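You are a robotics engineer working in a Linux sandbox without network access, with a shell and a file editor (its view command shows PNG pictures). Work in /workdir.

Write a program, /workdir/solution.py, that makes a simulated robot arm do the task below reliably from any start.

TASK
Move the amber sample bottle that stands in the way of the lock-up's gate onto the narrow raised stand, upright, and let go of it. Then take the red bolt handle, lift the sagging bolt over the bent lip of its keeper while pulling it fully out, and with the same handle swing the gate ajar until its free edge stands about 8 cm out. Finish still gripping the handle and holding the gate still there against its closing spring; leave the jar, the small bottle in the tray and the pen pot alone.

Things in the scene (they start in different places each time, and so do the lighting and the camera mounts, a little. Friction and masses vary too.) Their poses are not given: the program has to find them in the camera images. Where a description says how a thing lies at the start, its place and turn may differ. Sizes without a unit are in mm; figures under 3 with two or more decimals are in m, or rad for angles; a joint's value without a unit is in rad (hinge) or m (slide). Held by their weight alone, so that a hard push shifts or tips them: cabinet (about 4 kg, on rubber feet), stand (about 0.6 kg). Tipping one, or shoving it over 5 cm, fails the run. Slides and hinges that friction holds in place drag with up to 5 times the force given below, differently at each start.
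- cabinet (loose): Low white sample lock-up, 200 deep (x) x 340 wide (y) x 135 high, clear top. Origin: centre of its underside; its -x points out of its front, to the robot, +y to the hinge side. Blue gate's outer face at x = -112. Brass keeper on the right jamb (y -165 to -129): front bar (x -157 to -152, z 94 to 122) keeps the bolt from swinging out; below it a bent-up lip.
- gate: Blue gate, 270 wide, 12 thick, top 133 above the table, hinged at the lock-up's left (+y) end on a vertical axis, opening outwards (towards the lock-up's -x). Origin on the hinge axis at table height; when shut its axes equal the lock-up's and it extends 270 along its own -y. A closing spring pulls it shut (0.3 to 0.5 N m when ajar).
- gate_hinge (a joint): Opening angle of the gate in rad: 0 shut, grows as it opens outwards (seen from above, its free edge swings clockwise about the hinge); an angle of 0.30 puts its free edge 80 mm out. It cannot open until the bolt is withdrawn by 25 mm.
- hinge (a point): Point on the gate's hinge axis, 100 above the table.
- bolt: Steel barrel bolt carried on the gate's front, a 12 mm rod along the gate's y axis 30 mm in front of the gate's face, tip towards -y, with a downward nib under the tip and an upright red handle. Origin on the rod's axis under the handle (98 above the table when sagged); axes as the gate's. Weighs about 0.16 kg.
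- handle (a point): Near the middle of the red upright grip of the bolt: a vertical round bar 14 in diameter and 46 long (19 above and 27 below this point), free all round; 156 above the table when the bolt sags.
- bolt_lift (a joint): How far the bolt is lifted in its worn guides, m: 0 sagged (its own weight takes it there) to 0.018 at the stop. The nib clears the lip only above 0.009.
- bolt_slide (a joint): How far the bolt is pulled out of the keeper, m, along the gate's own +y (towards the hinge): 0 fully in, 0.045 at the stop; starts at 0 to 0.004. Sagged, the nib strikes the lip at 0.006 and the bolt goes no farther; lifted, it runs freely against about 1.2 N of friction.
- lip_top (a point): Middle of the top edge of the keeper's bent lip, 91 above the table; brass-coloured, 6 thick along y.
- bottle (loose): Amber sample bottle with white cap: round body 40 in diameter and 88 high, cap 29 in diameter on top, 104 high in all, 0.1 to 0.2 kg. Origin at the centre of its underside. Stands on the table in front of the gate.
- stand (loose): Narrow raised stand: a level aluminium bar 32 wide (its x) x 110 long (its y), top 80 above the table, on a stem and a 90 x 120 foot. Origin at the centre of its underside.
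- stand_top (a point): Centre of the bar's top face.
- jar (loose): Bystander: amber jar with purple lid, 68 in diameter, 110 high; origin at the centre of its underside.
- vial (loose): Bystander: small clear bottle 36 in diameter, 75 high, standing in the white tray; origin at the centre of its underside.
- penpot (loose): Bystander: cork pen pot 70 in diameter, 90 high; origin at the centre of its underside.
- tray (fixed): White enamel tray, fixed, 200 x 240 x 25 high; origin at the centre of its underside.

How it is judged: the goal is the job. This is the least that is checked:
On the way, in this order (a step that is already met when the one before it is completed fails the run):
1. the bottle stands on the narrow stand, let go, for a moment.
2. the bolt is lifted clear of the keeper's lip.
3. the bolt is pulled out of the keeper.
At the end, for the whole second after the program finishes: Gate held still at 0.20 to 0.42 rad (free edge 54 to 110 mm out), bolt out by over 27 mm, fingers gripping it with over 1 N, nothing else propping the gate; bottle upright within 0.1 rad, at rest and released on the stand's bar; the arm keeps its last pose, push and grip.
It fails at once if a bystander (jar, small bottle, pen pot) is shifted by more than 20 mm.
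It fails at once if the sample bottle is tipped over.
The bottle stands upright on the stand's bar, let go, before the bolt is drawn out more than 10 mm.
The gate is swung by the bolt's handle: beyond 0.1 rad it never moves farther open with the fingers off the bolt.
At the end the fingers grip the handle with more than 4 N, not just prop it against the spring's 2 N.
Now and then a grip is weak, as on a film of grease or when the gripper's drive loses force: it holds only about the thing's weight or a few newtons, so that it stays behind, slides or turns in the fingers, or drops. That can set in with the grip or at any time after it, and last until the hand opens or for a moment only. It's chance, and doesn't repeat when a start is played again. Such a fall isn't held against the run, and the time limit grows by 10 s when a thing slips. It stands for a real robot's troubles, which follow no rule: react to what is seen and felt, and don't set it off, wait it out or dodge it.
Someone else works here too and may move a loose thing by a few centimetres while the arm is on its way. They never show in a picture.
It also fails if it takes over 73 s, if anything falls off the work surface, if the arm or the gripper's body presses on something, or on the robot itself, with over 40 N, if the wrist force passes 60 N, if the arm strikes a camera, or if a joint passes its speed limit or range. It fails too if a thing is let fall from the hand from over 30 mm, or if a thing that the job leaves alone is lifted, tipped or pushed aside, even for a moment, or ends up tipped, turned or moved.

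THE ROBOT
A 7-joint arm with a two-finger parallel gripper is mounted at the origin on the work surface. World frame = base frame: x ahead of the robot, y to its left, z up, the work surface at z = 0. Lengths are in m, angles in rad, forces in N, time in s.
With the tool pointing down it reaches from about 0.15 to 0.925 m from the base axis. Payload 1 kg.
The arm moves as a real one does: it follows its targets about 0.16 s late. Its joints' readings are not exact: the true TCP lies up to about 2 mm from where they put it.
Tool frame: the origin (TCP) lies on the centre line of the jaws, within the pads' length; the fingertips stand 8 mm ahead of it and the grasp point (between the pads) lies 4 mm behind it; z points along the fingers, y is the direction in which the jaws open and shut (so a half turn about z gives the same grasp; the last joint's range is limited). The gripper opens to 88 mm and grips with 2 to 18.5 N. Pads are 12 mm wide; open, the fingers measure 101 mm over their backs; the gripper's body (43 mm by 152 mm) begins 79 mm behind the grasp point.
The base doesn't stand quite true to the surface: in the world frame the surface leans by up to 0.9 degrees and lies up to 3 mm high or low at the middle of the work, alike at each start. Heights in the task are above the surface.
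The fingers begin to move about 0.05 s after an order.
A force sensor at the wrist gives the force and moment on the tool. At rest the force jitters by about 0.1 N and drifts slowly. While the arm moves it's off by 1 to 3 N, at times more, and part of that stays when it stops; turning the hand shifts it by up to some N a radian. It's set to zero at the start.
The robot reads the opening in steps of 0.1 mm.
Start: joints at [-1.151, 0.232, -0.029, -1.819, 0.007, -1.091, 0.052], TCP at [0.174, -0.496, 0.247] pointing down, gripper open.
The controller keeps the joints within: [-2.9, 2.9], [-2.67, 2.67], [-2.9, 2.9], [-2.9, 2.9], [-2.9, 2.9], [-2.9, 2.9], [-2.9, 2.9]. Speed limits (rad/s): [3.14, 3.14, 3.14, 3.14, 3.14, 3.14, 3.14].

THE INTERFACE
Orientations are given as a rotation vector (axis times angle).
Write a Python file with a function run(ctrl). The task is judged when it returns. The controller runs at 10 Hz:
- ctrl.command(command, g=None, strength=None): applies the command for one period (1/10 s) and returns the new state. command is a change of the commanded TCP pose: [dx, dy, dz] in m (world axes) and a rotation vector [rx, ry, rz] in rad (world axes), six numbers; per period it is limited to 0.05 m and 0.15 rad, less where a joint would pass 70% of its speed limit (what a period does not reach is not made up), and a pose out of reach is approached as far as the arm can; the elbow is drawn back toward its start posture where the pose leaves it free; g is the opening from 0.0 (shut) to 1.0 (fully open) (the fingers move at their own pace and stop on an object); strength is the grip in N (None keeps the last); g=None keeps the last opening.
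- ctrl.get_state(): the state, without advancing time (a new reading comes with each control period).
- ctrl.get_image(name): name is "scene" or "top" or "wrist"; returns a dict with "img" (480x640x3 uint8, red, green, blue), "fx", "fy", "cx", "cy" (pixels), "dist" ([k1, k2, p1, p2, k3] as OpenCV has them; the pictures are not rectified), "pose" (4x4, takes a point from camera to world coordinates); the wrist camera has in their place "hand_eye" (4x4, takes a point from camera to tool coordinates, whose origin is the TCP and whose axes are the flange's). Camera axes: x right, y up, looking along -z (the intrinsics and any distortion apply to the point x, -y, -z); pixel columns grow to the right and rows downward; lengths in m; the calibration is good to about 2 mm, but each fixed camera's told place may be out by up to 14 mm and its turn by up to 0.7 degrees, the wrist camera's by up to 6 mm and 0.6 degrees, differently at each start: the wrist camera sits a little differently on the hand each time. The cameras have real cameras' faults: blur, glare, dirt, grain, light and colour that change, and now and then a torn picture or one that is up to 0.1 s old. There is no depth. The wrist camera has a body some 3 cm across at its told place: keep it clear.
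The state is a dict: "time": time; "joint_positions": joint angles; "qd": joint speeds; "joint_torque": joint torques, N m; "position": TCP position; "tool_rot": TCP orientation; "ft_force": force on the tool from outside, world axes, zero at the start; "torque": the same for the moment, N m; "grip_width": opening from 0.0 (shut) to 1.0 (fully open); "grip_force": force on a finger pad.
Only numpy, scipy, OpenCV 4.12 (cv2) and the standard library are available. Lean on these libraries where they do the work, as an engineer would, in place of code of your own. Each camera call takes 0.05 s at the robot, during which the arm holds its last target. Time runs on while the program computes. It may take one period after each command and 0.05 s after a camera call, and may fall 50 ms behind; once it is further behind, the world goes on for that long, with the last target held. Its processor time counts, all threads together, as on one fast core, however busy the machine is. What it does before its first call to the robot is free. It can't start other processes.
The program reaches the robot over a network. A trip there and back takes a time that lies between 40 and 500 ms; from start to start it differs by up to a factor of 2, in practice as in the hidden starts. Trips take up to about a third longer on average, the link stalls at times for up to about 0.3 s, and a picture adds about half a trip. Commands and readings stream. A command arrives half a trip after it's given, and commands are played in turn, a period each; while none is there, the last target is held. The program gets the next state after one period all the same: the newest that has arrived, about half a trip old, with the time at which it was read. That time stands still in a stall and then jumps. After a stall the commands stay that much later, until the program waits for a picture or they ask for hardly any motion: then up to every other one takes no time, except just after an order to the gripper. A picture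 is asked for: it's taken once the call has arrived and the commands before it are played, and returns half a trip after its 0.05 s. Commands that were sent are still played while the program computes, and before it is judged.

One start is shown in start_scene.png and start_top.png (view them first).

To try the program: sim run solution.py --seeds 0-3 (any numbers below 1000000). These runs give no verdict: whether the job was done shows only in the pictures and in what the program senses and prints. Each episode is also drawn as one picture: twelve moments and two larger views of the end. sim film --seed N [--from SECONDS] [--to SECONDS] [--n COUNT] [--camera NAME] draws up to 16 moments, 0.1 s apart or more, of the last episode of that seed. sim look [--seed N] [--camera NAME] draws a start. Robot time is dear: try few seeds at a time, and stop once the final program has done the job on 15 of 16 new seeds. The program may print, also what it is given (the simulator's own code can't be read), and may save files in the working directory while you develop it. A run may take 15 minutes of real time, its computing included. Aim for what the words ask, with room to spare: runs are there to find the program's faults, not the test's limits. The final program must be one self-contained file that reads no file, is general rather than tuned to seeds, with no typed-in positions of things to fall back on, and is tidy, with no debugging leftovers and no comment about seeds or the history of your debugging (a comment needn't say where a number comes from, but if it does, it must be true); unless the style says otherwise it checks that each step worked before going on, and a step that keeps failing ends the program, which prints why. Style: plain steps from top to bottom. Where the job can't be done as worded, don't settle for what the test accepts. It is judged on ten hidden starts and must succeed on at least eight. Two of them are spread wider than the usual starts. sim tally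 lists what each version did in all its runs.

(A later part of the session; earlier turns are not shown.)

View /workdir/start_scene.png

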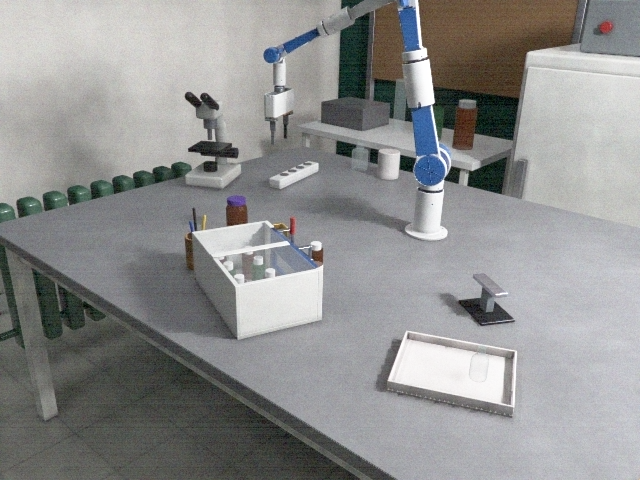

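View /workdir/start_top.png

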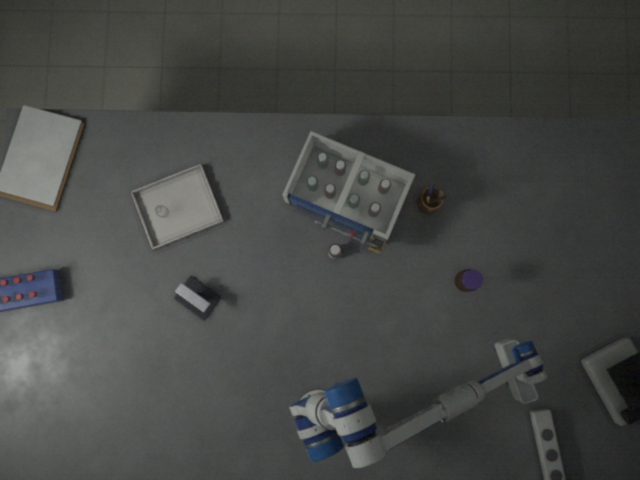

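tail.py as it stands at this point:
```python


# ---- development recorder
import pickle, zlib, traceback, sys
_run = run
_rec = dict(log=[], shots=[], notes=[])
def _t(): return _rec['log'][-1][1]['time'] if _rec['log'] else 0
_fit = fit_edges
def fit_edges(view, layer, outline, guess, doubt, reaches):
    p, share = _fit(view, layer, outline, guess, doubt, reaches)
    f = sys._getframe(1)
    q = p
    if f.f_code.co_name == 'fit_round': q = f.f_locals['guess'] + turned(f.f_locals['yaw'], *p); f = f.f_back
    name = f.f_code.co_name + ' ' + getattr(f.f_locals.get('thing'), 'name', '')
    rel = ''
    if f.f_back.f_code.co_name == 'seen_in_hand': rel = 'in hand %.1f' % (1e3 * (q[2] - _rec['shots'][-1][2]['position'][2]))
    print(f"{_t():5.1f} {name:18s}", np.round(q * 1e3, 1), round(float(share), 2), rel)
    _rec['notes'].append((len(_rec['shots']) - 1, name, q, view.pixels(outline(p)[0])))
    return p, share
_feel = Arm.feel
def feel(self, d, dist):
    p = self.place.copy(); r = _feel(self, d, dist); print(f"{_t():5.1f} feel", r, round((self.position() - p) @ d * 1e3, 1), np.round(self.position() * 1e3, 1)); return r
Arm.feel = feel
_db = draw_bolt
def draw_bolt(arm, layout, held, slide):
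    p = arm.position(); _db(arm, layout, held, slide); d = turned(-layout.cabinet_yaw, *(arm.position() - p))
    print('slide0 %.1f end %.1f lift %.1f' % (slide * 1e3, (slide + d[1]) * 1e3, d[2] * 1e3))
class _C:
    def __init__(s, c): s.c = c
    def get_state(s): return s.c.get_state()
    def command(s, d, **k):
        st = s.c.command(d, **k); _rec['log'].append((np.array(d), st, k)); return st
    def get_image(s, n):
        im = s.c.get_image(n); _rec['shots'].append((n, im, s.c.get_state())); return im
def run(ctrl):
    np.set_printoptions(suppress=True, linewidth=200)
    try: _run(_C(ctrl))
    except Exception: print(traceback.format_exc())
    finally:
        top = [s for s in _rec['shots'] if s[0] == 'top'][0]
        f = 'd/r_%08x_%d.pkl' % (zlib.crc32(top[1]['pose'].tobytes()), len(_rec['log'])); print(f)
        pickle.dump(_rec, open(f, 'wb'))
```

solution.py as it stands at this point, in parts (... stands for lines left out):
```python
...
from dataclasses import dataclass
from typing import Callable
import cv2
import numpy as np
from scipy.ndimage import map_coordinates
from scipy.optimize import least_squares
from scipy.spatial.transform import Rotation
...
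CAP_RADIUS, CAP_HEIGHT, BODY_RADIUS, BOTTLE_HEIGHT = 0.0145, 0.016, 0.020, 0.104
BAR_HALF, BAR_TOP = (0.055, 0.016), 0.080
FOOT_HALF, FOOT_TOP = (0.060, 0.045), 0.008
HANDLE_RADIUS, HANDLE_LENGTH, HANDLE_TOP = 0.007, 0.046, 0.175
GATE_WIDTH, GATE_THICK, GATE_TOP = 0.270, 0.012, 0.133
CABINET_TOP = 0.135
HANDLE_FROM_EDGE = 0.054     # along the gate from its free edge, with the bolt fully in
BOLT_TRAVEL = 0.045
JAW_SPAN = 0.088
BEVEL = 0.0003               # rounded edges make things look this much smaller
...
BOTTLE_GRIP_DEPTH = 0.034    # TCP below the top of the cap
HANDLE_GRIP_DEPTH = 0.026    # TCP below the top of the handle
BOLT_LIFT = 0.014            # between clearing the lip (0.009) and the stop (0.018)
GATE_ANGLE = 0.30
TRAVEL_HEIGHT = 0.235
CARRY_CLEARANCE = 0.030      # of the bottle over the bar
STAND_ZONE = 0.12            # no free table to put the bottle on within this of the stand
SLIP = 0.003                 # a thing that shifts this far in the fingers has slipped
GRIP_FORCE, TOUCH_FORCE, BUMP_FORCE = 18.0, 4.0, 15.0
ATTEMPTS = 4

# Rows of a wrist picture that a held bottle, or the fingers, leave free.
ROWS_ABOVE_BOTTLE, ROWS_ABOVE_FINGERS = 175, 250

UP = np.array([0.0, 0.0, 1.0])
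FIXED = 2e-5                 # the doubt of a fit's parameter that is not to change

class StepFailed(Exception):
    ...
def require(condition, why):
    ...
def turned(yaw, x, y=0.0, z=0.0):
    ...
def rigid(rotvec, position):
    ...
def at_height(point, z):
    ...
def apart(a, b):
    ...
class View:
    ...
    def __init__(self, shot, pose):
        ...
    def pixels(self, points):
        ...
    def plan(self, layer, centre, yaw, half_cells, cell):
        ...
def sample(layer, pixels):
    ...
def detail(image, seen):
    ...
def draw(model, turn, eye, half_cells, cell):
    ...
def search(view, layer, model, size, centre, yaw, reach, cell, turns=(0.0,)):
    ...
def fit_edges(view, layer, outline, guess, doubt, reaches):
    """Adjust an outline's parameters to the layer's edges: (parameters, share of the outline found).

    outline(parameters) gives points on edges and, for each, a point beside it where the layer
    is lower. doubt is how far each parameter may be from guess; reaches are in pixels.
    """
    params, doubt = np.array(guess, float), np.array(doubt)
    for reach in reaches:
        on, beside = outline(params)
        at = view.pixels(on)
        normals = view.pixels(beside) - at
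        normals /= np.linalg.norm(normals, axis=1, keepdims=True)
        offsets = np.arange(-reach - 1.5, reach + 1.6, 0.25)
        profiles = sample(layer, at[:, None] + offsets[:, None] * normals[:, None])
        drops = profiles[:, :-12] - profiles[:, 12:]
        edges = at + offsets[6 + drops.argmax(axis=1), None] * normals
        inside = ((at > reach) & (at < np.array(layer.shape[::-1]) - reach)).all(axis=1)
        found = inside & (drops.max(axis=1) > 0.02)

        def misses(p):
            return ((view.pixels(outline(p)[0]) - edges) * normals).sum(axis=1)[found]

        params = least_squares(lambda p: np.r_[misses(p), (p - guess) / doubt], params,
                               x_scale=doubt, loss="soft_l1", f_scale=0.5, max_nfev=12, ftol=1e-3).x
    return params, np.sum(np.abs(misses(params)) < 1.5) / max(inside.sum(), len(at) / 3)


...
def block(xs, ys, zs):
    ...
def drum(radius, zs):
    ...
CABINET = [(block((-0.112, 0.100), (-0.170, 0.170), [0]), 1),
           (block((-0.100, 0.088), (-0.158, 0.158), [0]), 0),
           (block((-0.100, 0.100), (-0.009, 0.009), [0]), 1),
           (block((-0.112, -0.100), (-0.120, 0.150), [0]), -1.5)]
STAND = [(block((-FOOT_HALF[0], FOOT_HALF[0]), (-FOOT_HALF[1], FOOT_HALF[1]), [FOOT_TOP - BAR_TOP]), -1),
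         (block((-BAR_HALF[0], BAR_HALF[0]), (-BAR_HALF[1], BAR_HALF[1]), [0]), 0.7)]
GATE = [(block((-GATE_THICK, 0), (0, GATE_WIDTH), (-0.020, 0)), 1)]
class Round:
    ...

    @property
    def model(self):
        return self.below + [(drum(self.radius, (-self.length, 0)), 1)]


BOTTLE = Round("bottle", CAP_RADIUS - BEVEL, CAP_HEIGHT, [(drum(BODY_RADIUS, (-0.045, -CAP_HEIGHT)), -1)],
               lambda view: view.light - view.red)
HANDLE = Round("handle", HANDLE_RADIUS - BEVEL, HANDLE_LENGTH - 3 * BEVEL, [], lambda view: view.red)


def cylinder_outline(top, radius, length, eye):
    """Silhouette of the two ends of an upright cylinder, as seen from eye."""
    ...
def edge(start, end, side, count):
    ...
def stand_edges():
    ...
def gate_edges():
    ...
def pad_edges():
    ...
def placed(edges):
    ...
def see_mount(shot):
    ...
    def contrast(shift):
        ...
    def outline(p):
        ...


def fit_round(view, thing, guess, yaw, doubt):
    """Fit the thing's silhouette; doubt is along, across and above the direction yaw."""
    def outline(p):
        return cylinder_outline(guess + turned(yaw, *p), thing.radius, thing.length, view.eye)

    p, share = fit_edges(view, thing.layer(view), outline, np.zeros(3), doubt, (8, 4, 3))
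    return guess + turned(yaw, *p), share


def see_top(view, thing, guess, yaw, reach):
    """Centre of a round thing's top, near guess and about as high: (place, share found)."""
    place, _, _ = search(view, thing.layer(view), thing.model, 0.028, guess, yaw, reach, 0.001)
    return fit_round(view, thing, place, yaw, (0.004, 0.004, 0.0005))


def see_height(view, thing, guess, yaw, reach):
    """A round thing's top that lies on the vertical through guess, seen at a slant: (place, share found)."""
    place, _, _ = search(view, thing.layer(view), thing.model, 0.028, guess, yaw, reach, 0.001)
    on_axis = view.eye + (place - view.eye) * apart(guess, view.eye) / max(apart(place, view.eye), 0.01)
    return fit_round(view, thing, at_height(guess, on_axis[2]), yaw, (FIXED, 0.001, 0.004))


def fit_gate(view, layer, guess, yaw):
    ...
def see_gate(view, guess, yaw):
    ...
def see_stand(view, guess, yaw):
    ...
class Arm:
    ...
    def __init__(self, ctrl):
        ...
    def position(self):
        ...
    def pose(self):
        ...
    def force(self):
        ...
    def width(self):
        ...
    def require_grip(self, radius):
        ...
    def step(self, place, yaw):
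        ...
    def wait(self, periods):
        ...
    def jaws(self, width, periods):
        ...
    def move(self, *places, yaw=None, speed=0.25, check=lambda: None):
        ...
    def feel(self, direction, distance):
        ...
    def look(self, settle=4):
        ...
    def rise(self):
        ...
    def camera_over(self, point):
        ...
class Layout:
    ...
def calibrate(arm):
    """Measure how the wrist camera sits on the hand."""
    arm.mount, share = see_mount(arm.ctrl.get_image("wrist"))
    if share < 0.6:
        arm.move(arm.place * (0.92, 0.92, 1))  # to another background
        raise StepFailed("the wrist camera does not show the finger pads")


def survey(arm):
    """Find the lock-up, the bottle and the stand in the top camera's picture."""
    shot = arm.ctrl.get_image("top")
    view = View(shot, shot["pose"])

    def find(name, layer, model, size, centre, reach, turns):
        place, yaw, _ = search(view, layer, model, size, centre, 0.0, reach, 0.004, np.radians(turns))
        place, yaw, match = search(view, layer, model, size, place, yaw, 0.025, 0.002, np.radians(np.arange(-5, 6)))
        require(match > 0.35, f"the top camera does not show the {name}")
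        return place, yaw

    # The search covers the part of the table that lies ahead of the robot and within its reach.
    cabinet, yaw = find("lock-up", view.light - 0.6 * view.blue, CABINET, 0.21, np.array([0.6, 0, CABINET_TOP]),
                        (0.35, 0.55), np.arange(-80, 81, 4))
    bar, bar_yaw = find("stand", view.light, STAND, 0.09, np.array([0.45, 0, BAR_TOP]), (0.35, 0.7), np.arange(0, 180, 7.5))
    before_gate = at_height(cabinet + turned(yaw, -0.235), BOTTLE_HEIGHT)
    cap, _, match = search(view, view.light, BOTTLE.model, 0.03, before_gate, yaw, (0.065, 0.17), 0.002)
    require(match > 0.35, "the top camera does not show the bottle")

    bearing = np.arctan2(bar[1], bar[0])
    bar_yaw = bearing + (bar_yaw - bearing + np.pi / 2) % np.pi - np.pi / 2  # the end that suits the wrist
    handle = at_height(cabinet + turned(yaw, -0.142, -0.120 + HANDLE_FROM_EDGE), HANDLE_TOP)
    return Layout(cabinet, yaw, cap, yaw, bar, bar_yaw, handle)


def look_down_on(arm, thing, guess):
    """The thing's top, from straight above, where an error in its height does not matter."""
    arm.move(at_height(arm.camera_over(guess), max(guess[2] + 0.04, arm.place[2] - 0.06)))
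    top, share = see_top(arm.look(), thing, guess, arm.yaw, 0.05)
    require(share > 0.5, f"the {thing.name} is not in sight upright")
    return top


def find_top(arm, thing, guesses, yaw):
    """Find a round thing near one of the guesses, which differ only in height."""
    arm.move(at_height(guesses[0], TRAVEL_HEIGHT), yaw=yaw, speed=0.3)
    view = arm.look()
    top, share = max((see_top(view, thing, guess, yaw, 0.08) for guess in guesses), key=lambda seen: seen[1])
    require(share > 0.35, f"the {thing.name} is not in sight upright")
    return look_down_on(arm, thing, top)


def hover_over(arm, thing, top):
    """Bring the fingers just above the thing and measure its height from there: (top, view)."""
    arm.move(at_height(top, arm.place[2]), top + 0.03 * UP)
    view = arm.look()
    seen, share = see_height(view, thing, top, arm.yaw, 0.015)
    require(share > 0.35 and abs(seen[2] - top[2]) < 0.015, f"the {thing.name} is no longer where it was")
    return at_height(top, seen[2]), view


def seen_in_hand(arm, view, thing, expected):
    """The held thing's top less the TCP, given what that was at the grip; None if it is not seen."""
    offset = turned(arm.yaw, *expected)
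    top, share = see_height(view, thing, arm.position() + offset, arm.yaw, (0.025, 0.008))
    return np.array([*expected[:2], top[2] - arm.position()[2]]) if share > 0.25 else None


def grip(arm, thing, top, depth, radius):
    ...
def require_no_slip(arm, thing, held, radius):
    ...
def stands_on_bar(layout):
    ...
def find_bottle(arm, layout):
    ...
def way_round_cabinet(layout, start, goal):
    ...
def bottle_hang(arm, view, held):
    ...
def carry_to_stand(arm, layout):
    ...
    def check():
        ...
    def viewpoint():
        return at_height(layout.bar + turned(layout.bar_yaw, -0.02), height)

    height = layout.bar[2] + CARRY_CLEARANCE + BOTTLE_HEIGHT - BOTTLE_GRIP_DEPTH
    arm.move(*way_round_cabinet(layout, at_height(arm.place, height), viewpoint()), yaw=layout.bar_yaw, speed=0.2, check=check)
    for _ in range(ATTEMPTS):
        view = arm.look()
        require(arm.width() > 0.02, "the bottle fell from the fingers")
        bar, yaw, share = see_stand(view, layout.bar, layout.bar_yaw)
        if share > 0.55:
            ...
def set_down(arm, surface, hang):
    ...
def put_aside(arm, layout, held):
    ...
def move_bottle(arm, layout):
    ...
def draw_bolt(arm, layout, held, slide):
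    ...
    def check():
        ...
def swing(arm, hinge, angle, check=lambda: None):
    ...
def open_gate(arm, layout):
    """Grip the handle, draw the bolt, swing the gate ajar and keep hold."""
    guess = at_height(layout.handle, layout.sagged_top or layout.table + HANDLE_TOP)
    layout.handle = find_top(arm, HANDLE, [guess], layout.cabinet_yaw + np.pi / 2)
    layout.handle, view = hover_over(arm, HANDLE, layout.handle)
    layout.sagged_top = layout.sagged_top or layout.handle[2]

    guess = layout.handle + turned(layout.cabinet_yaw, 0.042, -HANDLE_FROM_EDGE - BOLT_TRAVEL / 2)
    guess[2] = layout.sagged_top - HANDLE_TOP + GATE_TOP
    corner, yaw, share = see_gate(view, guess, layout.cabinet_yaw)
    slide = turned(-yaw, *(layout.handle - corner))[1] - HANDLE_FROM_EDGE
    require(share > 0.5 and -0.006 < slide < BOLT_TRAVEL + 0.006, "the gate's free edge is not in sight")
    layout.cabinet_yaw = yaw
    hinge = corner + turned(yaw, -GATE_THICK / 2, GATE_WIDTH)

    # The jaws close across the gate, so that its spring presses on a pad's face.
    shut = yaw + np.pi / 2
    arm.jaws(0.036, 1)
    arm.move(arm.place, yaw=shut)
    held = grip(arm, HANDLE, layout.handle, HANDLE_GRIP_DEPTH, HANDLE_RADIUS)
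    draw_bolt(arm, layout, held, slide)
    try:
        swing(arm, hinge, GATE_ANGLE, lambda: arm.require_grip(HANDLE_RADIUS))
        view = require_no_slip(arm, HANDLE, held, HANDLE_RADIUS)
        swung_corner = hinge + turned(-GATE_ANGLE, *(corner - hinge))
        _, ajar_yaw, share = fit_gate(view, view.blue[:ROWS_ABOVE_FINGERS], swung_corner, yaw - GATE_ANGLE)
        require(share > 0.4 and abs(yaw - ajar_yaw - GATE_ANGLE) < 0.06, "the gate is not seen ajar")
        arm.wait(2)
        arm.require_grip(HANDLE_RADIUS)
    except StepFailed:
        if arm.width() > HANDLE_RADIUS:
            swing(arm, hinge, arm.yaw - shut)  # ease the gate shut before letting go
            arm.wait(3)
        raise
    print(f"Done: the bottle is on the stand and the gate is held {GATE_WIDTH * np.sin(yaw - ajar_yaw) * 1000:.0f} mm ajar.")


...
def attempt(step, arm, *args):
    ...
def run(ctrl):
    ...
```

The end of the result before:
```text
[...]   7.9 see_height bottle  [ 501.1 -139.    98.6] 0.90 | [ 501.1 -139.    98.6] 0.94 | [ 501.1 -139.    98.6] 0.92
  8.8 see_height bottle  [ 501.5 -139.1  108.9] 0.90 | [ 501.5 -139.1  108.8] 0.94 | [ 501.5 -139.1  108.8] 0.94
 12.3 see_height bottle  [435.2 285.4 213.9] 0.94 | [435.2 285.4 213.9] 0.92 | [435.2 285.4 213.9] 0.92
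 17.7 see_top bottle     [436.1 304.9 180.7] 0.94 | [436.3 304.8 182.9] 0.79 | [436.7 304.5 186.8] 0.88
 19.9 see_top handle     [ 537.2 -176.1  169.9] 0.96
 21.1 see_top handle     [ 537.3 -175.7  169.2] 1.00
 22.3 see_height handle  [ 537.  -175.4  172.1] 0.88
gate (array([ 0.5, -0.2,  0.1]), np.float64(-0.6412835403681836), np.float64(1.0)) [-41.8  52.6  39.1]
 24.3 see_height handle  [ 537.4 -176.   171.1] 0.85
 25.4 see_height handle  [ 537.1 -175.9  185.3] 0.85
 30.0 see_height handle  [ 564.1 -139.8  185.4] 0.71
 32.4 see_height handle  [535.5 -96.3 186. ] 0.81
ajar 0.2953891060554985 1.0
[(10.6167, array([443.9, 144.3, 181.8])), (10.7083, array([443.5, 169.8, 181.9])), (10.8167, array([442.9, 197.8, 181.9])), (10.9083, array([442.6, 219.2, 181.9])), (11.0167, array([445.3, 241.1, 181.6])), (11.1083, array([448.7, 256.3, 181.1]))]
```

```bash
cd /workdir; python3 - <<'E'
s=open('solution.py').read()
s=s.replace("""    return params, np.sum(np.abs(misses(params)) < 1.5) / max(inside.sum(), len(at) / 3)
""","""    at = view.pixels(outline(params)[0])
    contrast = sample(layer, at - 2.5 * normals) - sample(layer, at + 2.5 * normals)
    return params, np.sum(inside & (contrast > 0.04)) / max(inside.sum(), len(at) / 3)
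""")
s=s.replace('''    """A round thing's top that lies on the vertical through guess, seen at a slant: (place, share found)."""
    place, _, _ = search(view, thing.layer(view), thing.model, 0.028, guess, yaw, reach, 0.001)
    on_axis = view.eye + (place - view.eye) * apart(guess, view.eye) / max(apart(place, view.eye), 0.01)
    return fit_round(view, thing, at_height(guess, on_axis[2]), yaw, (FIXED, 0.001, 0.004))
''','''    """A round thing's top, seen at a slant and known to lie as far along yaw as guess: (place, share found)."""
    place, _, _ = search(view, thing.layer(view), thing.model, 0.028, guess, yaw, reach, 0.001)
    ray, back = place - view.eye, turned(yaw, -1.0)
    place = view.eye + ray * ((guess - view.eye) @ back) / max(ray @ back, 0.03)
    return fit_round(view, thing, place, yaw, (FIXED, 0.002, 0.004))
''')
s=s.replace('''    seen, share = see_height(view, thing, top, arm.yaw, 0.015)
    require(share > 0.35 and abs(seen[2] - top[2]) < 0.015, f''','''    seen, share = see_height(view, thing, top, arm.yaw, 0.05)
    require(share > 0.35 and apart(seen, top) < 0.004 and abs(seen[2] - top[2]) < 0.014,
            f''')
s=s.replace("lambda view: view.light - view.red)","lambda view: view.light - 1.5 * view.red)")
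open('solution.py','w').write(s)
E
cat > off.py <<'E'
import pickle,glob,sys,numpy as np,solution as S
from solution import *
np.set_printoptions(precision=1,suppress=True,linewidth=220)
_s=S.search
def ss(*a):
    global M; r=_s(*a); M=r[2]; return r
S.search=ss
for f in sys.argv[1:] or sorted(glob.glob('d/r_*_*.pkl')):
    r=pickle.load(open(f,'rb'));H,q=see_mount(r['shots'][0][1]);print(f,q);xy=None;g0=None
    for k,name,p,u in r['notes']:
        n,sh,st=r['shots'][k]
        if st['time']>36 or not name.startswith('see_') or 'mount' in name: continue
        T=rigid(st['tool_rot'],st['position']);v=View(sh,T@H);yaw=np.arctan2(T[1,0],T[0,0]);out=[]
        if 'stand' in name:
            q=see_stand(v,p[:3]+[.02,.02,0],p[3]);m=M;w=see_stand(v,p[:3]+turned(yaw,0,-.15),p[3]);print('stand',q[0]*1e3,q[2],m,'false',w[2],M);continue
        if 'gate' in name:
            if g0 is None: g0=see_gate(v,np.r_[p[:2],hz-.042],p[3]);print('gate',g0[2],M)
            continue
        th=BOTTLE if 'bottle' in name else HANDLE
        if 'see_top' in name:
            q,s=see_top(v,th,p+[.01,-.02,0],yaw,.08);xy=q;m=M
            _,s2=see_top(v,th,p+turned(yaw,-.03,-.09),yaw,.05);m2=M
            _,s3=see_top(v,th,at_height(p,.288-p[2]),yaw,.08);out=f'otherheight {s3:.2f} {M:.2f}'
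        else:
            g=at_height(st['position'] if st['grip_force']>1 else xy,p[2]+.003);q,s=see_height(v,th,g,yaw,(.025,.008) if st['grip_force']>1 else .05);m=M
            _,s2=see_height(v,th,g+turned(yaw,0,-.05),yaw,(.025,.008));m2=M
            if st['grip_force']<1: hz=q[2]
        print(f"{st['time']:5.1f} {name:18s} {q*1e3} share {s:.2f} match {m:.2f}  false {s2:.2f} {m2:.2f}",out)
E
python3 off.py
```

```text
d/r_2a01a364_301.pkl 0.9919354838709677
  2.9 see_top bottle     [ 501.7 -101.4  103.9] share 0.60 match 0.53  false 0.23 0.22 otherheight 0.19 0.29
  4.3 see_top bottle     [ 500.2 -101.8  106.9] share 1.00 match 0.73  false 0.12 0.15 otherheight 0.17 0.21
  5.8 see_height bottle  [ 500.2 -102.4   99.4] share 0.44 match 0.52  false 0.06 0.11 []
  7.8 see_height bottle  [ 500.6 -101.9   99.4] share 0.33 match 0.52  false 0.18 0.30 []
  8.6 see_height bottle  [ 501.  -102.   110.1] share 0.29 match 0.48  false 0.21 0.29 []
stand [359.7 363.1  77.6] 0.9722222222222222 0.48754802346229553 false 0.1346153846153846 0.17811770737171173
 12.2 see_height bottle  [353.7 351.1 213.7] share 0.60 match 0.58  false 0.07 0.22 []
 18.0 see_top bottle     [360.6 364.4 186. ] share 1.00 match 0.64  false 0.08 0.18 otherheight 0.42 0.22
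 20.4 see_top handle     [ 545.1 -172.9  170.3] share 1.00 match 0.47  false 0.23 0.23 otherheight 1.00 0.43
 21.7 see_top handle     [ 545.2 -172.3  169.9] share 1.00 match 0.52  false 0.00 0.19 otherheight 1.00 0.48
 23.2 see_height handle  [ 544.3 -172.3  171.7] share 1.00 match 0.58  false 0.23 0.13 []
gate 1.0 0.6097774505615234
 25.4 see_height handle  [ 545.1 -172.6  171.1] share 1.00 match 0.66  false 0.12 0.25 []
 26.7 see_height handle  [ 544.7 -172.6  185.2] share 1.00 match 0.68  false 0.29 0.22 []
 31.1 see_height handle  [ 545.7 -130.3  185.6] share 1.00 match 0.68  false 0.21 0.18 []
 33.6 see_height handle  [ 497.7 -111.3  185.6] share 1.00 match 0.68  false 0.31 0.23 []
d/r_8c263885_647.pkl 0.9919354838709677
  3.3 see_top bottle     [469.   13.8 101.4] share 1.00 match 0.66  false 0.27 0.23 otherheight 0.31 0.28
  4.7 see_top bottle     [467.4  13.3 100.2] share 1.00 match 0.84  false 0.10 0.13 otherheight 0.21 0.21
  6.2 see_height bottle  [467.4  13.   98.8] share 1.00 match 0.68  false 0.00 0.12 []
  8.2 see_height bottle  [468.1  13.7  99.9] share 0.58 match 0.55  false 0.06 0.18 []
  9.1 see_height bottle  [468.4  13.7 110.4] share 0.56 match 0.57  false 0.09 0.19 []
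stand [448.1 292.7  75.5] 1.0 0.4587593972682953 false 0.0 0.16237188875675201
stand [447.6 290.9  76. ] 1.0 0.5815058946609497 false 0.0 0.15294475853443146
 12.9 see_height bottle  [438.1 275.2 214.9] share 1.00 match 0.73  false 0.12 0.34 []
 18.4 see_top bottle     [448.  292.4 179.9] share 1.00 match 0.82  false 0.14 0.31 otherheight 0.33 0.22
 20.4 see_top handle     [518.  -53.1 169.4] share 1.00 match 0.50  false 0.23 0.17 otherheight 1.00 0.52
 21.7 see_top handle     [517.4 -52.6 169.3] share 1.00 match 0.53  false 0.00 0.17 otherheight 1.00 0.54
 23.0 see_height handle  [517.1 -52.6 171.5] share 1.00 match 0.64  false 0.25 0.14 []
gate 1.0 0.5778129696846008
 25.1 see_height handle  [517.4 -53.  171. ] share 1.00 match 0.62  false 0.23 0.22 []
 26.4 see_height handle  [517.  -53.  184.9] share 1.00 match 0.63  false 0.23 0.21 []
 30.1 see_height handle  [515.6 -11.7 185.4] share 1.00 match 0.64  false 0.29 0.21 []
 32.5 see_height handle  [466.2   4.8 185.4] share 1.00 match 0.68  false 0.29 0.20 []
d/r_a082c176_666.pkl 0.9838709677419355
  3.0 see_top bottle     [ 502.5 -138.5  101.1] share 1.00 match 0.73  false 0.25 0.21 otherheight 0.19 0.32
  4.3 see_top bottle     [ 501.3 -138.8  102.2] share 1.00 match 0.85  false 0.15 0.11 otherheight 0.21 0.19
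  6.0 see_height bottle  [ 501.3 -138.8   98.7] share 1.00 match 0.63  false 0.15 0.15 []
  7.9 see_height bottle  [ 501.1 -139.    98.6] share 1.00 match 0.52  false 0.42 0.25 []
  8.8 see_height bottle  [ 501.5 -139.1  108.9] share 1.00 match 0.47  false 0.27 0.23 []
stand [436.9 302.6  76. ] 1.0 0.4665791094303131 false 0.2960526315789474 0.3185804784297943
 12.3 see_height bottle  [435.2 285.4 213.9] share 1.00 match 0.76  false 0.17 0.19 []
 17.7 see_top bottle     [436.1 304.9 181.1] share 1.00 match 0.84  false 0.21 0.27 otherheight 0.54 0.22
 19.9 see_top handle     [ 537.2 -176.1  169.9] share 1.00 match 0.54  false 0.21 0.23 otherheight 1.00 0.53
 21.1 see_top handle     [ 537.3 -175.7  169.2] share 1.00 match 0.58  false 0.00 0.19 otherheight 1.00 0.52
 22.3 see_height handle  [ 537.  -175.4  172.1] share 1.00 match 0.61  false 0.25 0.14 []
gate 1.0 0.6756015419960022
 24.3 see_height handle  [ 537.4 -176.   171.1] share 1.00 match 0.66  false 0.23 0.20 []
 25.4 see_height handle  [ 537.1 -175.9  185.2] share 1.00 match 0.68  false 0.23 0.19 []
 30.0 see_height handle  [ 564.1 -139.8  185.4] share 1.00 match 0.67  false 0.35 0.21 []
 32.4 see_height handle  [535.5 -96.3 186. ] share 1.00 match 0.66  false 0.40 0.21 []
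```

```bash
cd /workdir; python3 - <<'E'
s=open('solution.py').read()
s=s.replace('''    p, share = fit_edges(view, thing.layer(view), outline, np.zeros(3), doubt, (8, 4, 3))
    return guess + turned(yaw, *p), share
''','''    p, _ = fit_edges(view, thing.layer(view), outline, np.zeros(3), doubt, (8, 4, 3))
    return guess + turned(yaw, *p)
''')
s=s.replace('''about as high: (place, share found)."""
    place, _, _ = search''','''about as high: (place, match)."""
    place, _, match = search''').replace("(0.004, 0.004, 0.0005))","(0.004, 0.004, 0.0005)), match")
s=s.replace('''as guess: (place, share found)."""
    place, _, _ = search''','''as guess: (place, match)."""
    place, _, match = search''').replace("(FIXED, 0.002, 0.004))","(FIXED, 0.002, 0.004)), match")
s=s.replace('''    top, share = see_top(arm.look(), thing, guess, arm.yaw, 0.05)
    require(share > 0.5,''','''    top, match = see_top(arm.look(), thing, guess, arm.yaw, 0.05)
    require(match > MATCH,''')
s=s.replace("    top, share = max((see_top","    top, match = max((see_top").replace("require(share > 0.35, f\"the {thing.name} is not","require(match > MATCH, f\"the {thing.name} is not")
s=s.replace("""    seen, share = see_height(view, thing, top, arm.yaw, 0.05)
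    require(share > 0.35 and""","""    seen, match = see_height(view, thing, top, arm.yaw, 0.05)
    require(match > MATCH and""")
s=s.replace("    top, share = see_height(view, thing, arm.position()","    top, match = see_height(view, thing, arm.position()").replace("if share > 0.25 else None","if match > MATCH else None")
s=s.replace("require(match > 0.35,","require(match > MATCH,")
s=s.replace("ATTEMPTS = 4\n","MATCH = 0.33                 # least correlation with its model for a thing to count as seen\nATTEMPTS = 4\n")
s=s.replace("if share < 0.6:","if share < 0.8:").replace("if share > 0.55:","if share > 0.6:").replace("require(share > 0.5 and -0.006","require(share > 0.6 and -0.006").replace("require(share > 0.4 and abs(yaw","require(share > 0.6 and abs(yaw")
open('solution.py','w').write(s)
t=open('tail.py').read()
t=t.replace("_fit = fit_edges","_srch = search\n_M = [0]\ndef search(*a):\n    r = _srch(*a); _M[0] = r[2]; return r\n_fit = fit_edges").replace("round(float(share), 2), rel)","'s%.2f m%.2f' % (share, _M[0]), rel)")
open('tail.py','w').write(t)
E
python3 - <<'E'
import sys;sys.path.insert(0,'/workdir')
import pickle,glob,os,solution as S,numpy as np
np.set_printoptions(precision=3,suppress=True,linewidth=220)
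class A: pass
for f in sorted(glob.glob('/workdir/d/s_*.pkl'),key=os.path.getmtime):
    s=pickle.load(open(f,'rb'));a=A();a.ctrl=A();a.ctrl.get_image=lambda n:s[n]
    H,q=S.see_mount(s['wrist']);L=S.survey(a);print(round(q,2),L.cabinet,round(L.cabinet_yaw,2),L.bar,round(L.bar_yaw,2))
E
cat solution.py tail.py > dev.py; sim run dev.py --seeds 2-7
```

```text
0.98 [ 0.696 -0.108  0.135] -0.03 [0.371 0.368 0.08 ] 0.97
1.0 [0.597 0.062 0.135] 0.26 [0.33  0.362 0.08 ] 1.61
0.99 [ 0.614 -0.086  0.135] -0.07 [0.462 0.18  0.08 ] 1.57
0.94 [ 0.718 -0.048  0.135] 0.07 [0.414 0.412 0.08 ] 1.16
1.0 [ 0.668 -0.028  0.135] 0.03 [0.403 0.276 0.08 ] 1.25
1.0 [ 0.703 -0.138  0.135] -0.61 [0.418 0.304 0.08 ] 1.52
0.94 [ 0.704 -0.057  0.135] 0.31 [0.374 0.352 0.08 ] 2.0
1.0 [0.611 0.094 0.135] -0.3 [0.345 0.402 0.08 ] 1.31
1.0 [0.672 0.022 0.135] 0.02 [0.484 0.307 0.08 ] 1.05
1.0 [0.692 0.096 0.135] 0.54 [0.433 0.278 0.08 ] 1.31
0.98 [ 0.688 -0.199  0.135] -0.65 [0.437 0.312 0.08 ] 1.36
0.99 [ 0.651 -0.134  0.135] -0.28 [0.424 0.39  0.08 ] 1.57
seed 2: ran (35.93 s, 0.28 s of it while the program computed)
  peaks (forces smoothed over 0.04 s; joint_speed as a share of its limit): {'wrist_N': 9.12, 'joint_speed': 0.43}; upsets: ['stand was moved 19 mm at 11.9 s']
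  printed:
      0.0 see_mount          [ 4.2 -0.9 -0.7  4.9 -0.  -5. ] s0.94 m0.00 
      3.0 see_top bottle     [512.2 -78.7 103.4] s1.00 m0.73 
      4.4 see_top bottle     [510.6 -79.3 101.5] s1.00 m0.80 
      5.9 see_height bottle  [510.6 -79.6  99.5] s0.92 m0.69 
      8.1 see_height bottle  [511.1 -79.1 100.2] s0.46 m0.63 in hand 34.7
      9.0 see_height bottle  [511.4 -79.1 110.2] s0.50 m0.60 in hand 34.4
     12.7 see_stand          [ 414.2  396.1   76.  1155.6] s0.97 m0.45 
     13.8 see_stand          [ 413.3  394.5   76.9 1151.8] s1.00 m0.56 
     13.8 see_height bottle  [407.2 377.5 214.5] s1.00 m0.81 in hand 34.2
     16.6 feel True 9.2 [415.1 395.4 144.4]
     19.3 see_top bottle     [413.7 396.  180.4] s1.00 m0.81 
     21.7 see_top handle     [ 564.5 -132.2  170.2] s1.00 m0.75 
     23.0 see_top handle     [ 564.3 -131.8  170. ] s1.00 m0.76 
     24.4 see_height handle  [ 563.7 -131.9  171.6] s1.00 m0.73 
     24.4 fit_gate           [ 610.  -181.6  129.6   76. ] s1.00 m0.60 
     26.4 see_height handle  [ 564.4 -132.2  171.4] s1.00 m0.70 in hand 26.1
     27.8 see_height handle  [ 564.  -132.1  185.3] s1.00 m0.71 in hand 26.1
     31.2 feel True 2.6 [560.6 -87.5 159.6]
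     31.6 see_height handle  [560.5 -87.6 186.4] s1.00 m0.72 in hand 26.2
    slide0 -0.9 end 43.9 lift 14.8
     34.0 see_height handle  [510.  -73.3 185.9] s1.00 m0.75 in hand 26.4
     34.0 fit_gate           [ 529.8 -177.2  129.6 -223. ] s1.00 m0.75 
    Done: the bottle is on the stand and the gate is held 80 mm ajar.
    d/r_709fd557_301.pkl
seed 3: ran (33.14 s, 0.34 s of it while the program computed)
  peaks (forces smoothed over 0.04 s; joint_speed as a share of its limit): {'wrist_N': 10.23, 'joint_speed': 0.29}; upsets: ['stand was moved 25 mm at 6.5 s']
  printed:
      0.0 see_mount          [-0.5 -1.   2.5 -3.5  0.6  1.2] s0.99 m0.00 
      2.7 see_top bottle     [412.8 -92.7  99.5] s1.00 m0.63 
      4.1 see_top bottle     [412.4 -92.6 111.2] s1.00 m0.90 
      5.5 see_height bottle  [412.3 -93.2  99.2] s0.90 m0.51 
      7.7 see_height bottle  [412.9 -92.7  99.3] s0.58 m0.55 in hand 34.0
      8.6 see_height bottle  [413.2 -92.8 109.6] s0.58 m0.54 in hand 34.1
     11.3 see_stand          [ 449.2  223.1   75.7 1586.4] s0.99 m0.61 
     12.4 see_stand          [ 449.3  214.3   75.1 1587.8] s1.00 m0.61 
     12.4 see_height bottle  [450.4 202.8 213.8] s0.92 m0.69 in hand 33.5
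     14.9 feel True 6.7 [451.8 214.9 145.9]
     17.6 see_top bottle     [449.5 215.5 186. ] s1.00 m0.90 
     19.5 see_top handle     [ 466.3 -131.   170.1] s1.00 m0.67 
     20.8 see_top handle     [ 466.5 -130.8  169.8] s1.00 m0.69 
     22.1 see_height handle  [ 465.6 -130.8  171. ] s1.00 m0.65 
     22.1 fit_gate           [ 503.6 -186.5  129.   -81.6] s1.00 m0.62 
     24.1 see_height handle  [ 466.6 -131.1  170.4] s1.00 m0.72 in hand 25.6
     25.3 see_height handle  [ 466.1 -131.   184.3] s1.00 m0.73 in hand 25.6
     28.5 feel True 2.3 [469.7 -86.1 158.8]
     28.9 see_height handle  [469.6 -86.2 184.7] s1.00 m0.74 in hand 25.8
    slide0 -1.5 end 43.5 lift 14.0
     31.3 see_height handle  [422.7 -64.8 184.8] s1.00 m0.73 in hand 25.6
     31.3 fit_gate           [ 426.6 -170.1  129.  -373.7] s1.00 m0.73 
    Done: the bottle is on the stand and the gate is held 78 mm ajar.
    d/r_5235d3c6_279.pkl
seed 4: ran (56.48 s, 0.34 s of it while the program computed)
  peaks (forces smoothed over 0.04 s; joint_speed as a share of its limit): {'wrist_N': 10.29, 'joint_speed': 0.26}
  printed:
      0.0 see_mount          [-1.8 -0.8 -4.8 -3.5  3.6  2. ] s1.00 m0.00 
      2.9 see_top bottle     [536.3 -67.6 102.6] s1.00 m0.68 
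      4.2 see_top bottle     [536.  -67.5 113.3] s1.00 m0.86 
      5.7 see_height bottle  [535.8 -67.8 118. ] s0.42 m0.49 
      7.6 see_height bottle  [535.3 -68.9 113.2] s0.21 m0.39 in hand 29.4
      8.4 see_height bottle  [536.7 -67.5 110.3] s1.00 m0.41 in hand 16.1
      8.7 see_height bottle  [536.8 -67.5 110.5] s1.00 m0.41 in hand 16.2
      9.2 see_height bottle  [536.9 -67.5 110.9] s1.00 m0.41 in hand 16.1
     12.4 feel False 15.8 [536.7 -67.5  93. ]
    At 12.7 s, move_bottle: the bottle slipped in the fingers
     14.7 see_top bottle     [536.9 -70.  102.5] s1.00 m0.45 
     16.1 see_top bottle     [537.1 -69.9 116. ] s1.00 m0.89 
     17.5 see_height bottle  [537.  -70.  119.9] s0.44 m0.46 
     19.4 see_height bottle  [536.4 -70.8 114.9] s0.23 m0.37 in hand 29.3
     20.2 see_height bottle  [536.5 -70.3 113.3] s0.56 m0.39 in hand 18.0
     20.5 see_height bottle  [536.6 -70.4 113.7] s0.56 m0.39 in hand 18.2
     21.0 see_height bottle  [536.7 -70.4 112.6] s0.69 m0.39 in hand 17.0
     24.2 feel False 16.3 [536.9 -70.3  93.6]
    At 24.5 s, move_bottle: the bottle slipped in the fingers
     26.5 see_top bottle     [535.2 -73.6 103. ] s1.00 m0.40 
     27.9 see_top bottle     [535.3 -73.4 115.4] s1.00 m0.87 
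     29.2 see_height bottle  [535.3 -73.4 105.6] s0.67 m0.47 
     31.3 see_height bottle  [535.3 -73.4 101.3] s0.90 m0.47 in hand 29.9
     32.2 see_height bottle  [535.1 -73.2 110.9] s0.94 m0.51 in hand 29.9
     35.5 see_stand          [ 425.1  300.5   75.6 1545. ] s1.00 m0.62 
     35.5 see_height bottle  [428.4 280.6 209.2] s1.00 m0.73 in hand 29.5
     38.1 feel True 7.0 [426.2 301.3 150.2]
     40.8 see_top bottle     [424.9 301.2 187.5] s1.00 m0.88 
     43.0 see_top handle     [ 561.8 -116.8  174.7] s1.00 m0.68 
     44.2 see_top handle     [ 560.9 -117.5  171. ] s1.00 m0.68 
     45.5 see_height handle  [ 561.  -117.6  172.3] s1.00 m0.69 
     45.5 fit_gate           [ 566.5 -184.8  130.3 -593.4] s1.00 m0.69 
     47.5 see_height handle  [ 561.  -117.8  171.6] s1.00 m0.70 in hand 25.2
     48.7 see_height handle  [ 560.7 -117.6  185.5] s1.00 m0.71 in hand 25.1
     52.0 feel True 1.4 [585.  -81.  159.3]
     52.4 see_height handle  [585.3 -81.5 184.8] s1.00 m0.71 in hand 25.4
    slide0 -1.3 end 42.3 lift 13.0
     54.8 see_height handle  [553.9 -37.5 184.6] s1.00 m0.68 in hand 25.3
     54.8 fit_gate           [ 504.8 -130.4  130.3 -899.5] s1.00 m0.68 
    Done: the bottle is on the stand and the gate is held 81 mm ajar.
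    d/r_277e41e3_493.pkl
seed 5: ran (32.59 s, 0.35 s of it while the program computed)
  peaks (forces smoothed over 0.04 s; joint_speed as a share of its limit): {'wrist_N': 8.43, 'joint_speed': 0.37}
  printed:
      0.0 see_mount          [-4.3 -2.3 -2.4  0.2 -0.  -6.2] s1.00 m0.00 
      2.8 see_top bottle     [473.7 -76.3 102.7] s1.00 m0.79 
      4.2 see_top bottle     [471.9 -76.5 102.8] s1.00 m0.91 
      5.6 see_height bottle  [471.9 -77.1  98.3] s1.00 m0.77 
      7.6 see_height bottle  [472.4 -76.5  98.6] s0.81 m0.71 in hand 34.3
      8.4 see_height bottle  [472.7 -76.5 108.9] s0.81 m0.70 in hand 34.3
     11.3 see_stand          [ 401.5  275.5   80.2 1245.4] s1.00 m0.62 
     11.3 see_height bottle  [397.  257.1 214.6] s1.00 m0.70 in hand 34.4
     14.6 feel True 13.2 [403.3 276.2 143.5]
     17.3 see_top bottle     [402.4 277.2 187.9] s1.00 m0.81 
     19.4 see_top handle     [ 531.9 -100.   169.7] s1.00 m0.64 
     20.7 see_top handle     [530.9 -99.6 169.7] s1.00 m0.71 
     21.9 see_height handle  [530.7 -99.6 172.2] s1.00 m0.65 
     21.9 fit_gate           [ 575.2 -153.   130.2   48.6] s1.00 m0.67 
     23.9 see_height handle  [531.  -99.9 171.1] s1.00 m0.65 in hand 25.3
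     25.1 see_height handle  [530.6 -99.9 184.7] s1.00 m0.66 in hand 24.9
     28.1 feel True 1.9 [528.5 -58.3 160.2]
     28.5 see_height handle  [528.4 -58.3 185.6] s1.00 m0.64 in hand 25.4
    slide0 1.5 end 43.2 lift 14.4
     30.9 see_height handle  [478.4 -42.6 185.5] s1.00 m0.69 in hand 25.4
     30.9 fit_gate           [ 494.8 -146.8  130.2 -252.1] s1.00 m0.69 
    Done: the bottle is on the stand and the gate is held 80 mm ajar.
    d/r_e9ee3b1d_280.pkl
seed 6: ran (34.88 s, 0.31 s of it while the program computed)
  peaks (forces smoothed over 0.04 s; joint_speed as a share of its limit): {'wrist_N': 13.23, 'joint_speed': 0.25}
  printed:
      0.0 see_mount          [ 0.7 -0.1  3.4  7.  -0.1 14.5] s0.94 m0.00 
      3.0 see_top bottle     [ 535.3 -124.2  102.2] s1.00 m0.68 
      4.5 see_top bottle     [ 534.8 -125.9  102. ] s1.00 m0.88 
      6.0 see_height bottle  [ 534.8 -125.8  100.7] s1.00 m0.70 
      8.0 see_height bottle  [ 535.3 -126.2  100.7] s0.88 m0.64 in hand 34.2
      8.9 see_height bottle  [ 535.6 -126.3  111. ] s0.88 m0.64 in hand 34.2
     12.7 see_stand          [ 378.   362.6   75.7 1973.5] s1.00 m0.60 
     12.7 see_height bottle  [382.4 344.3 214.1] s1.00 m0.78 in hand 33.9
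     16.0 feel True 11.4 [379.6 363.2 141.4]
     18.7 see_top bottle     [377.6 364.4 179.9] s1.00 m0.82 
     21.1 see_top handle     [ 591.5 -160.1  169.8] s1.00 m0.73 
     22.5 see_top handle     [ 591.8 -158.3  169.6] s1.00 m0.76 
     23.7 see_height handle  [ 590.4 -158.7  173. ] s1.00 m0.71 
     23.7 fit_gate           [ 646.2 -197.4  131.   298.8] s1.00 m0.66 
     25.7 see_height handle  [ 591.7 -158.6  172.4] s1.00 m0.68 in hand 25.6
     26.9 see_height handle  [ 591.4 -158.6  186.4] s1.00 m0.70 in hand 25.7
     30.3 feel True 2.8 [ 577.5 -116.2  161.5]
     30.7 see_height handle  [ 577.8 -116.2  187.5] s0.98 m0.70 in hand 25.7
    slide0 -0.6 end 44.0 lift 15.0
     33.1 see_height handle  [ 528.2 -114.6  187.9] s0.98 m0.68 in hand 25.8
     33.1 fit_gate           [ 571.7 -211.9  131.    18.1] s1.00 m0.68 
    Done: the bottle is on the stand and the gate is held 75 mm ajar.
    d/r_c3bd4f85_298.pkl
seed 7: ran (32.87 s, 0.26 s of it while the program computed)
  peaks (forces smoothed over 0.04 s; joint_speed as a share of its limit): {'wrist_N': 10.56, 'joint_speed': 0.31}
  printed:
      0.0 see_mount          [-0.2  2.1  1.5  2.1  1.2  7.2] s1.00 m0.00 
      3.3 see_top bottle     [420.2 151.7 100. ] s1.00 m0.64 
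      4.7 see_top bottle     [420.2 151.3 110.9] s1.00 m0.91 
      6.1 see_height bottle  [420.1 151.   98.6] s1.00 m0.50 
      8.1 see_height bottle  [420.8 151.6  98.6] s0.83 m0.58 in hand 33.9
      9.0 see_height bottle  [421.  151.7 108.8] s0.85 m0.59 in hand 33.9
     11.4 see_stand          [ 341.7  406.2   74.5 1313.6] s1.00 m0.59 
     11.4 see_height bottle  [334.5 388.1 213.9] s1.00 m0.76 in hand 33.6
     14.3 feel True 8.1 [343.4 407.6 143.8]
     17.0 see_top bottle     [341.9 408.1 180.8] s1.00 m0.82 
     19.0 see_top handle     [452.3  71.9 169.5] s1.00 m0.69 
     20.3 see_top handle     [452.2  72.7 168.5] s1.00 m0.69 
     21.5 see_height handle  [452.   72.7 171.8] s1.00 m0.71 
     21.5 fit_gate           [ 476.1    7.5  129.8 -300.8] s1.00 m0.68 
     23.5 see_height handle  [452.6  72.3 170.6] s1.00 m0.70 in hand 24.8
     24.7 see_height handle  [452.1  72.4 184.4] s1.00 m0.73 in hand 24.6
     28.4 feel True 2.8 [463.8 113.8 158.2]
     28.8 see_height handle  [464.6 113.2 184.3] s1.00 m0.74 in hand 24.7
    slide0 1.2 end 43.7 lift 13.8
     31.2 see_height handle  [423.  144.9 184.3] s1.00 m0.74 in hand 24.6
     31.2 fit_gate           [ 402.9   40.4  129.8 -596.8] s1.00 m0.74 
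    Done: the bottle is on the stand and the gate is held 79 mm ajar.
    d/r_01186720_285.pkl
seed 2 drawn, picture: /workdir/pics/film_24_2.png
seed 3 drawn, picture: /workdir/pics/film_24_3.png
seed 4 drawn, picture: /workdir/pics/film_24_4.png
seed 5 drawn, picture: /workdir/pics/film_24_5.png
seed 6 drawn, picture: /workdir/pics/film_24_6.png
seed 7 drawn, picture: /workdir/pics/film_24_7.png
6 run
```

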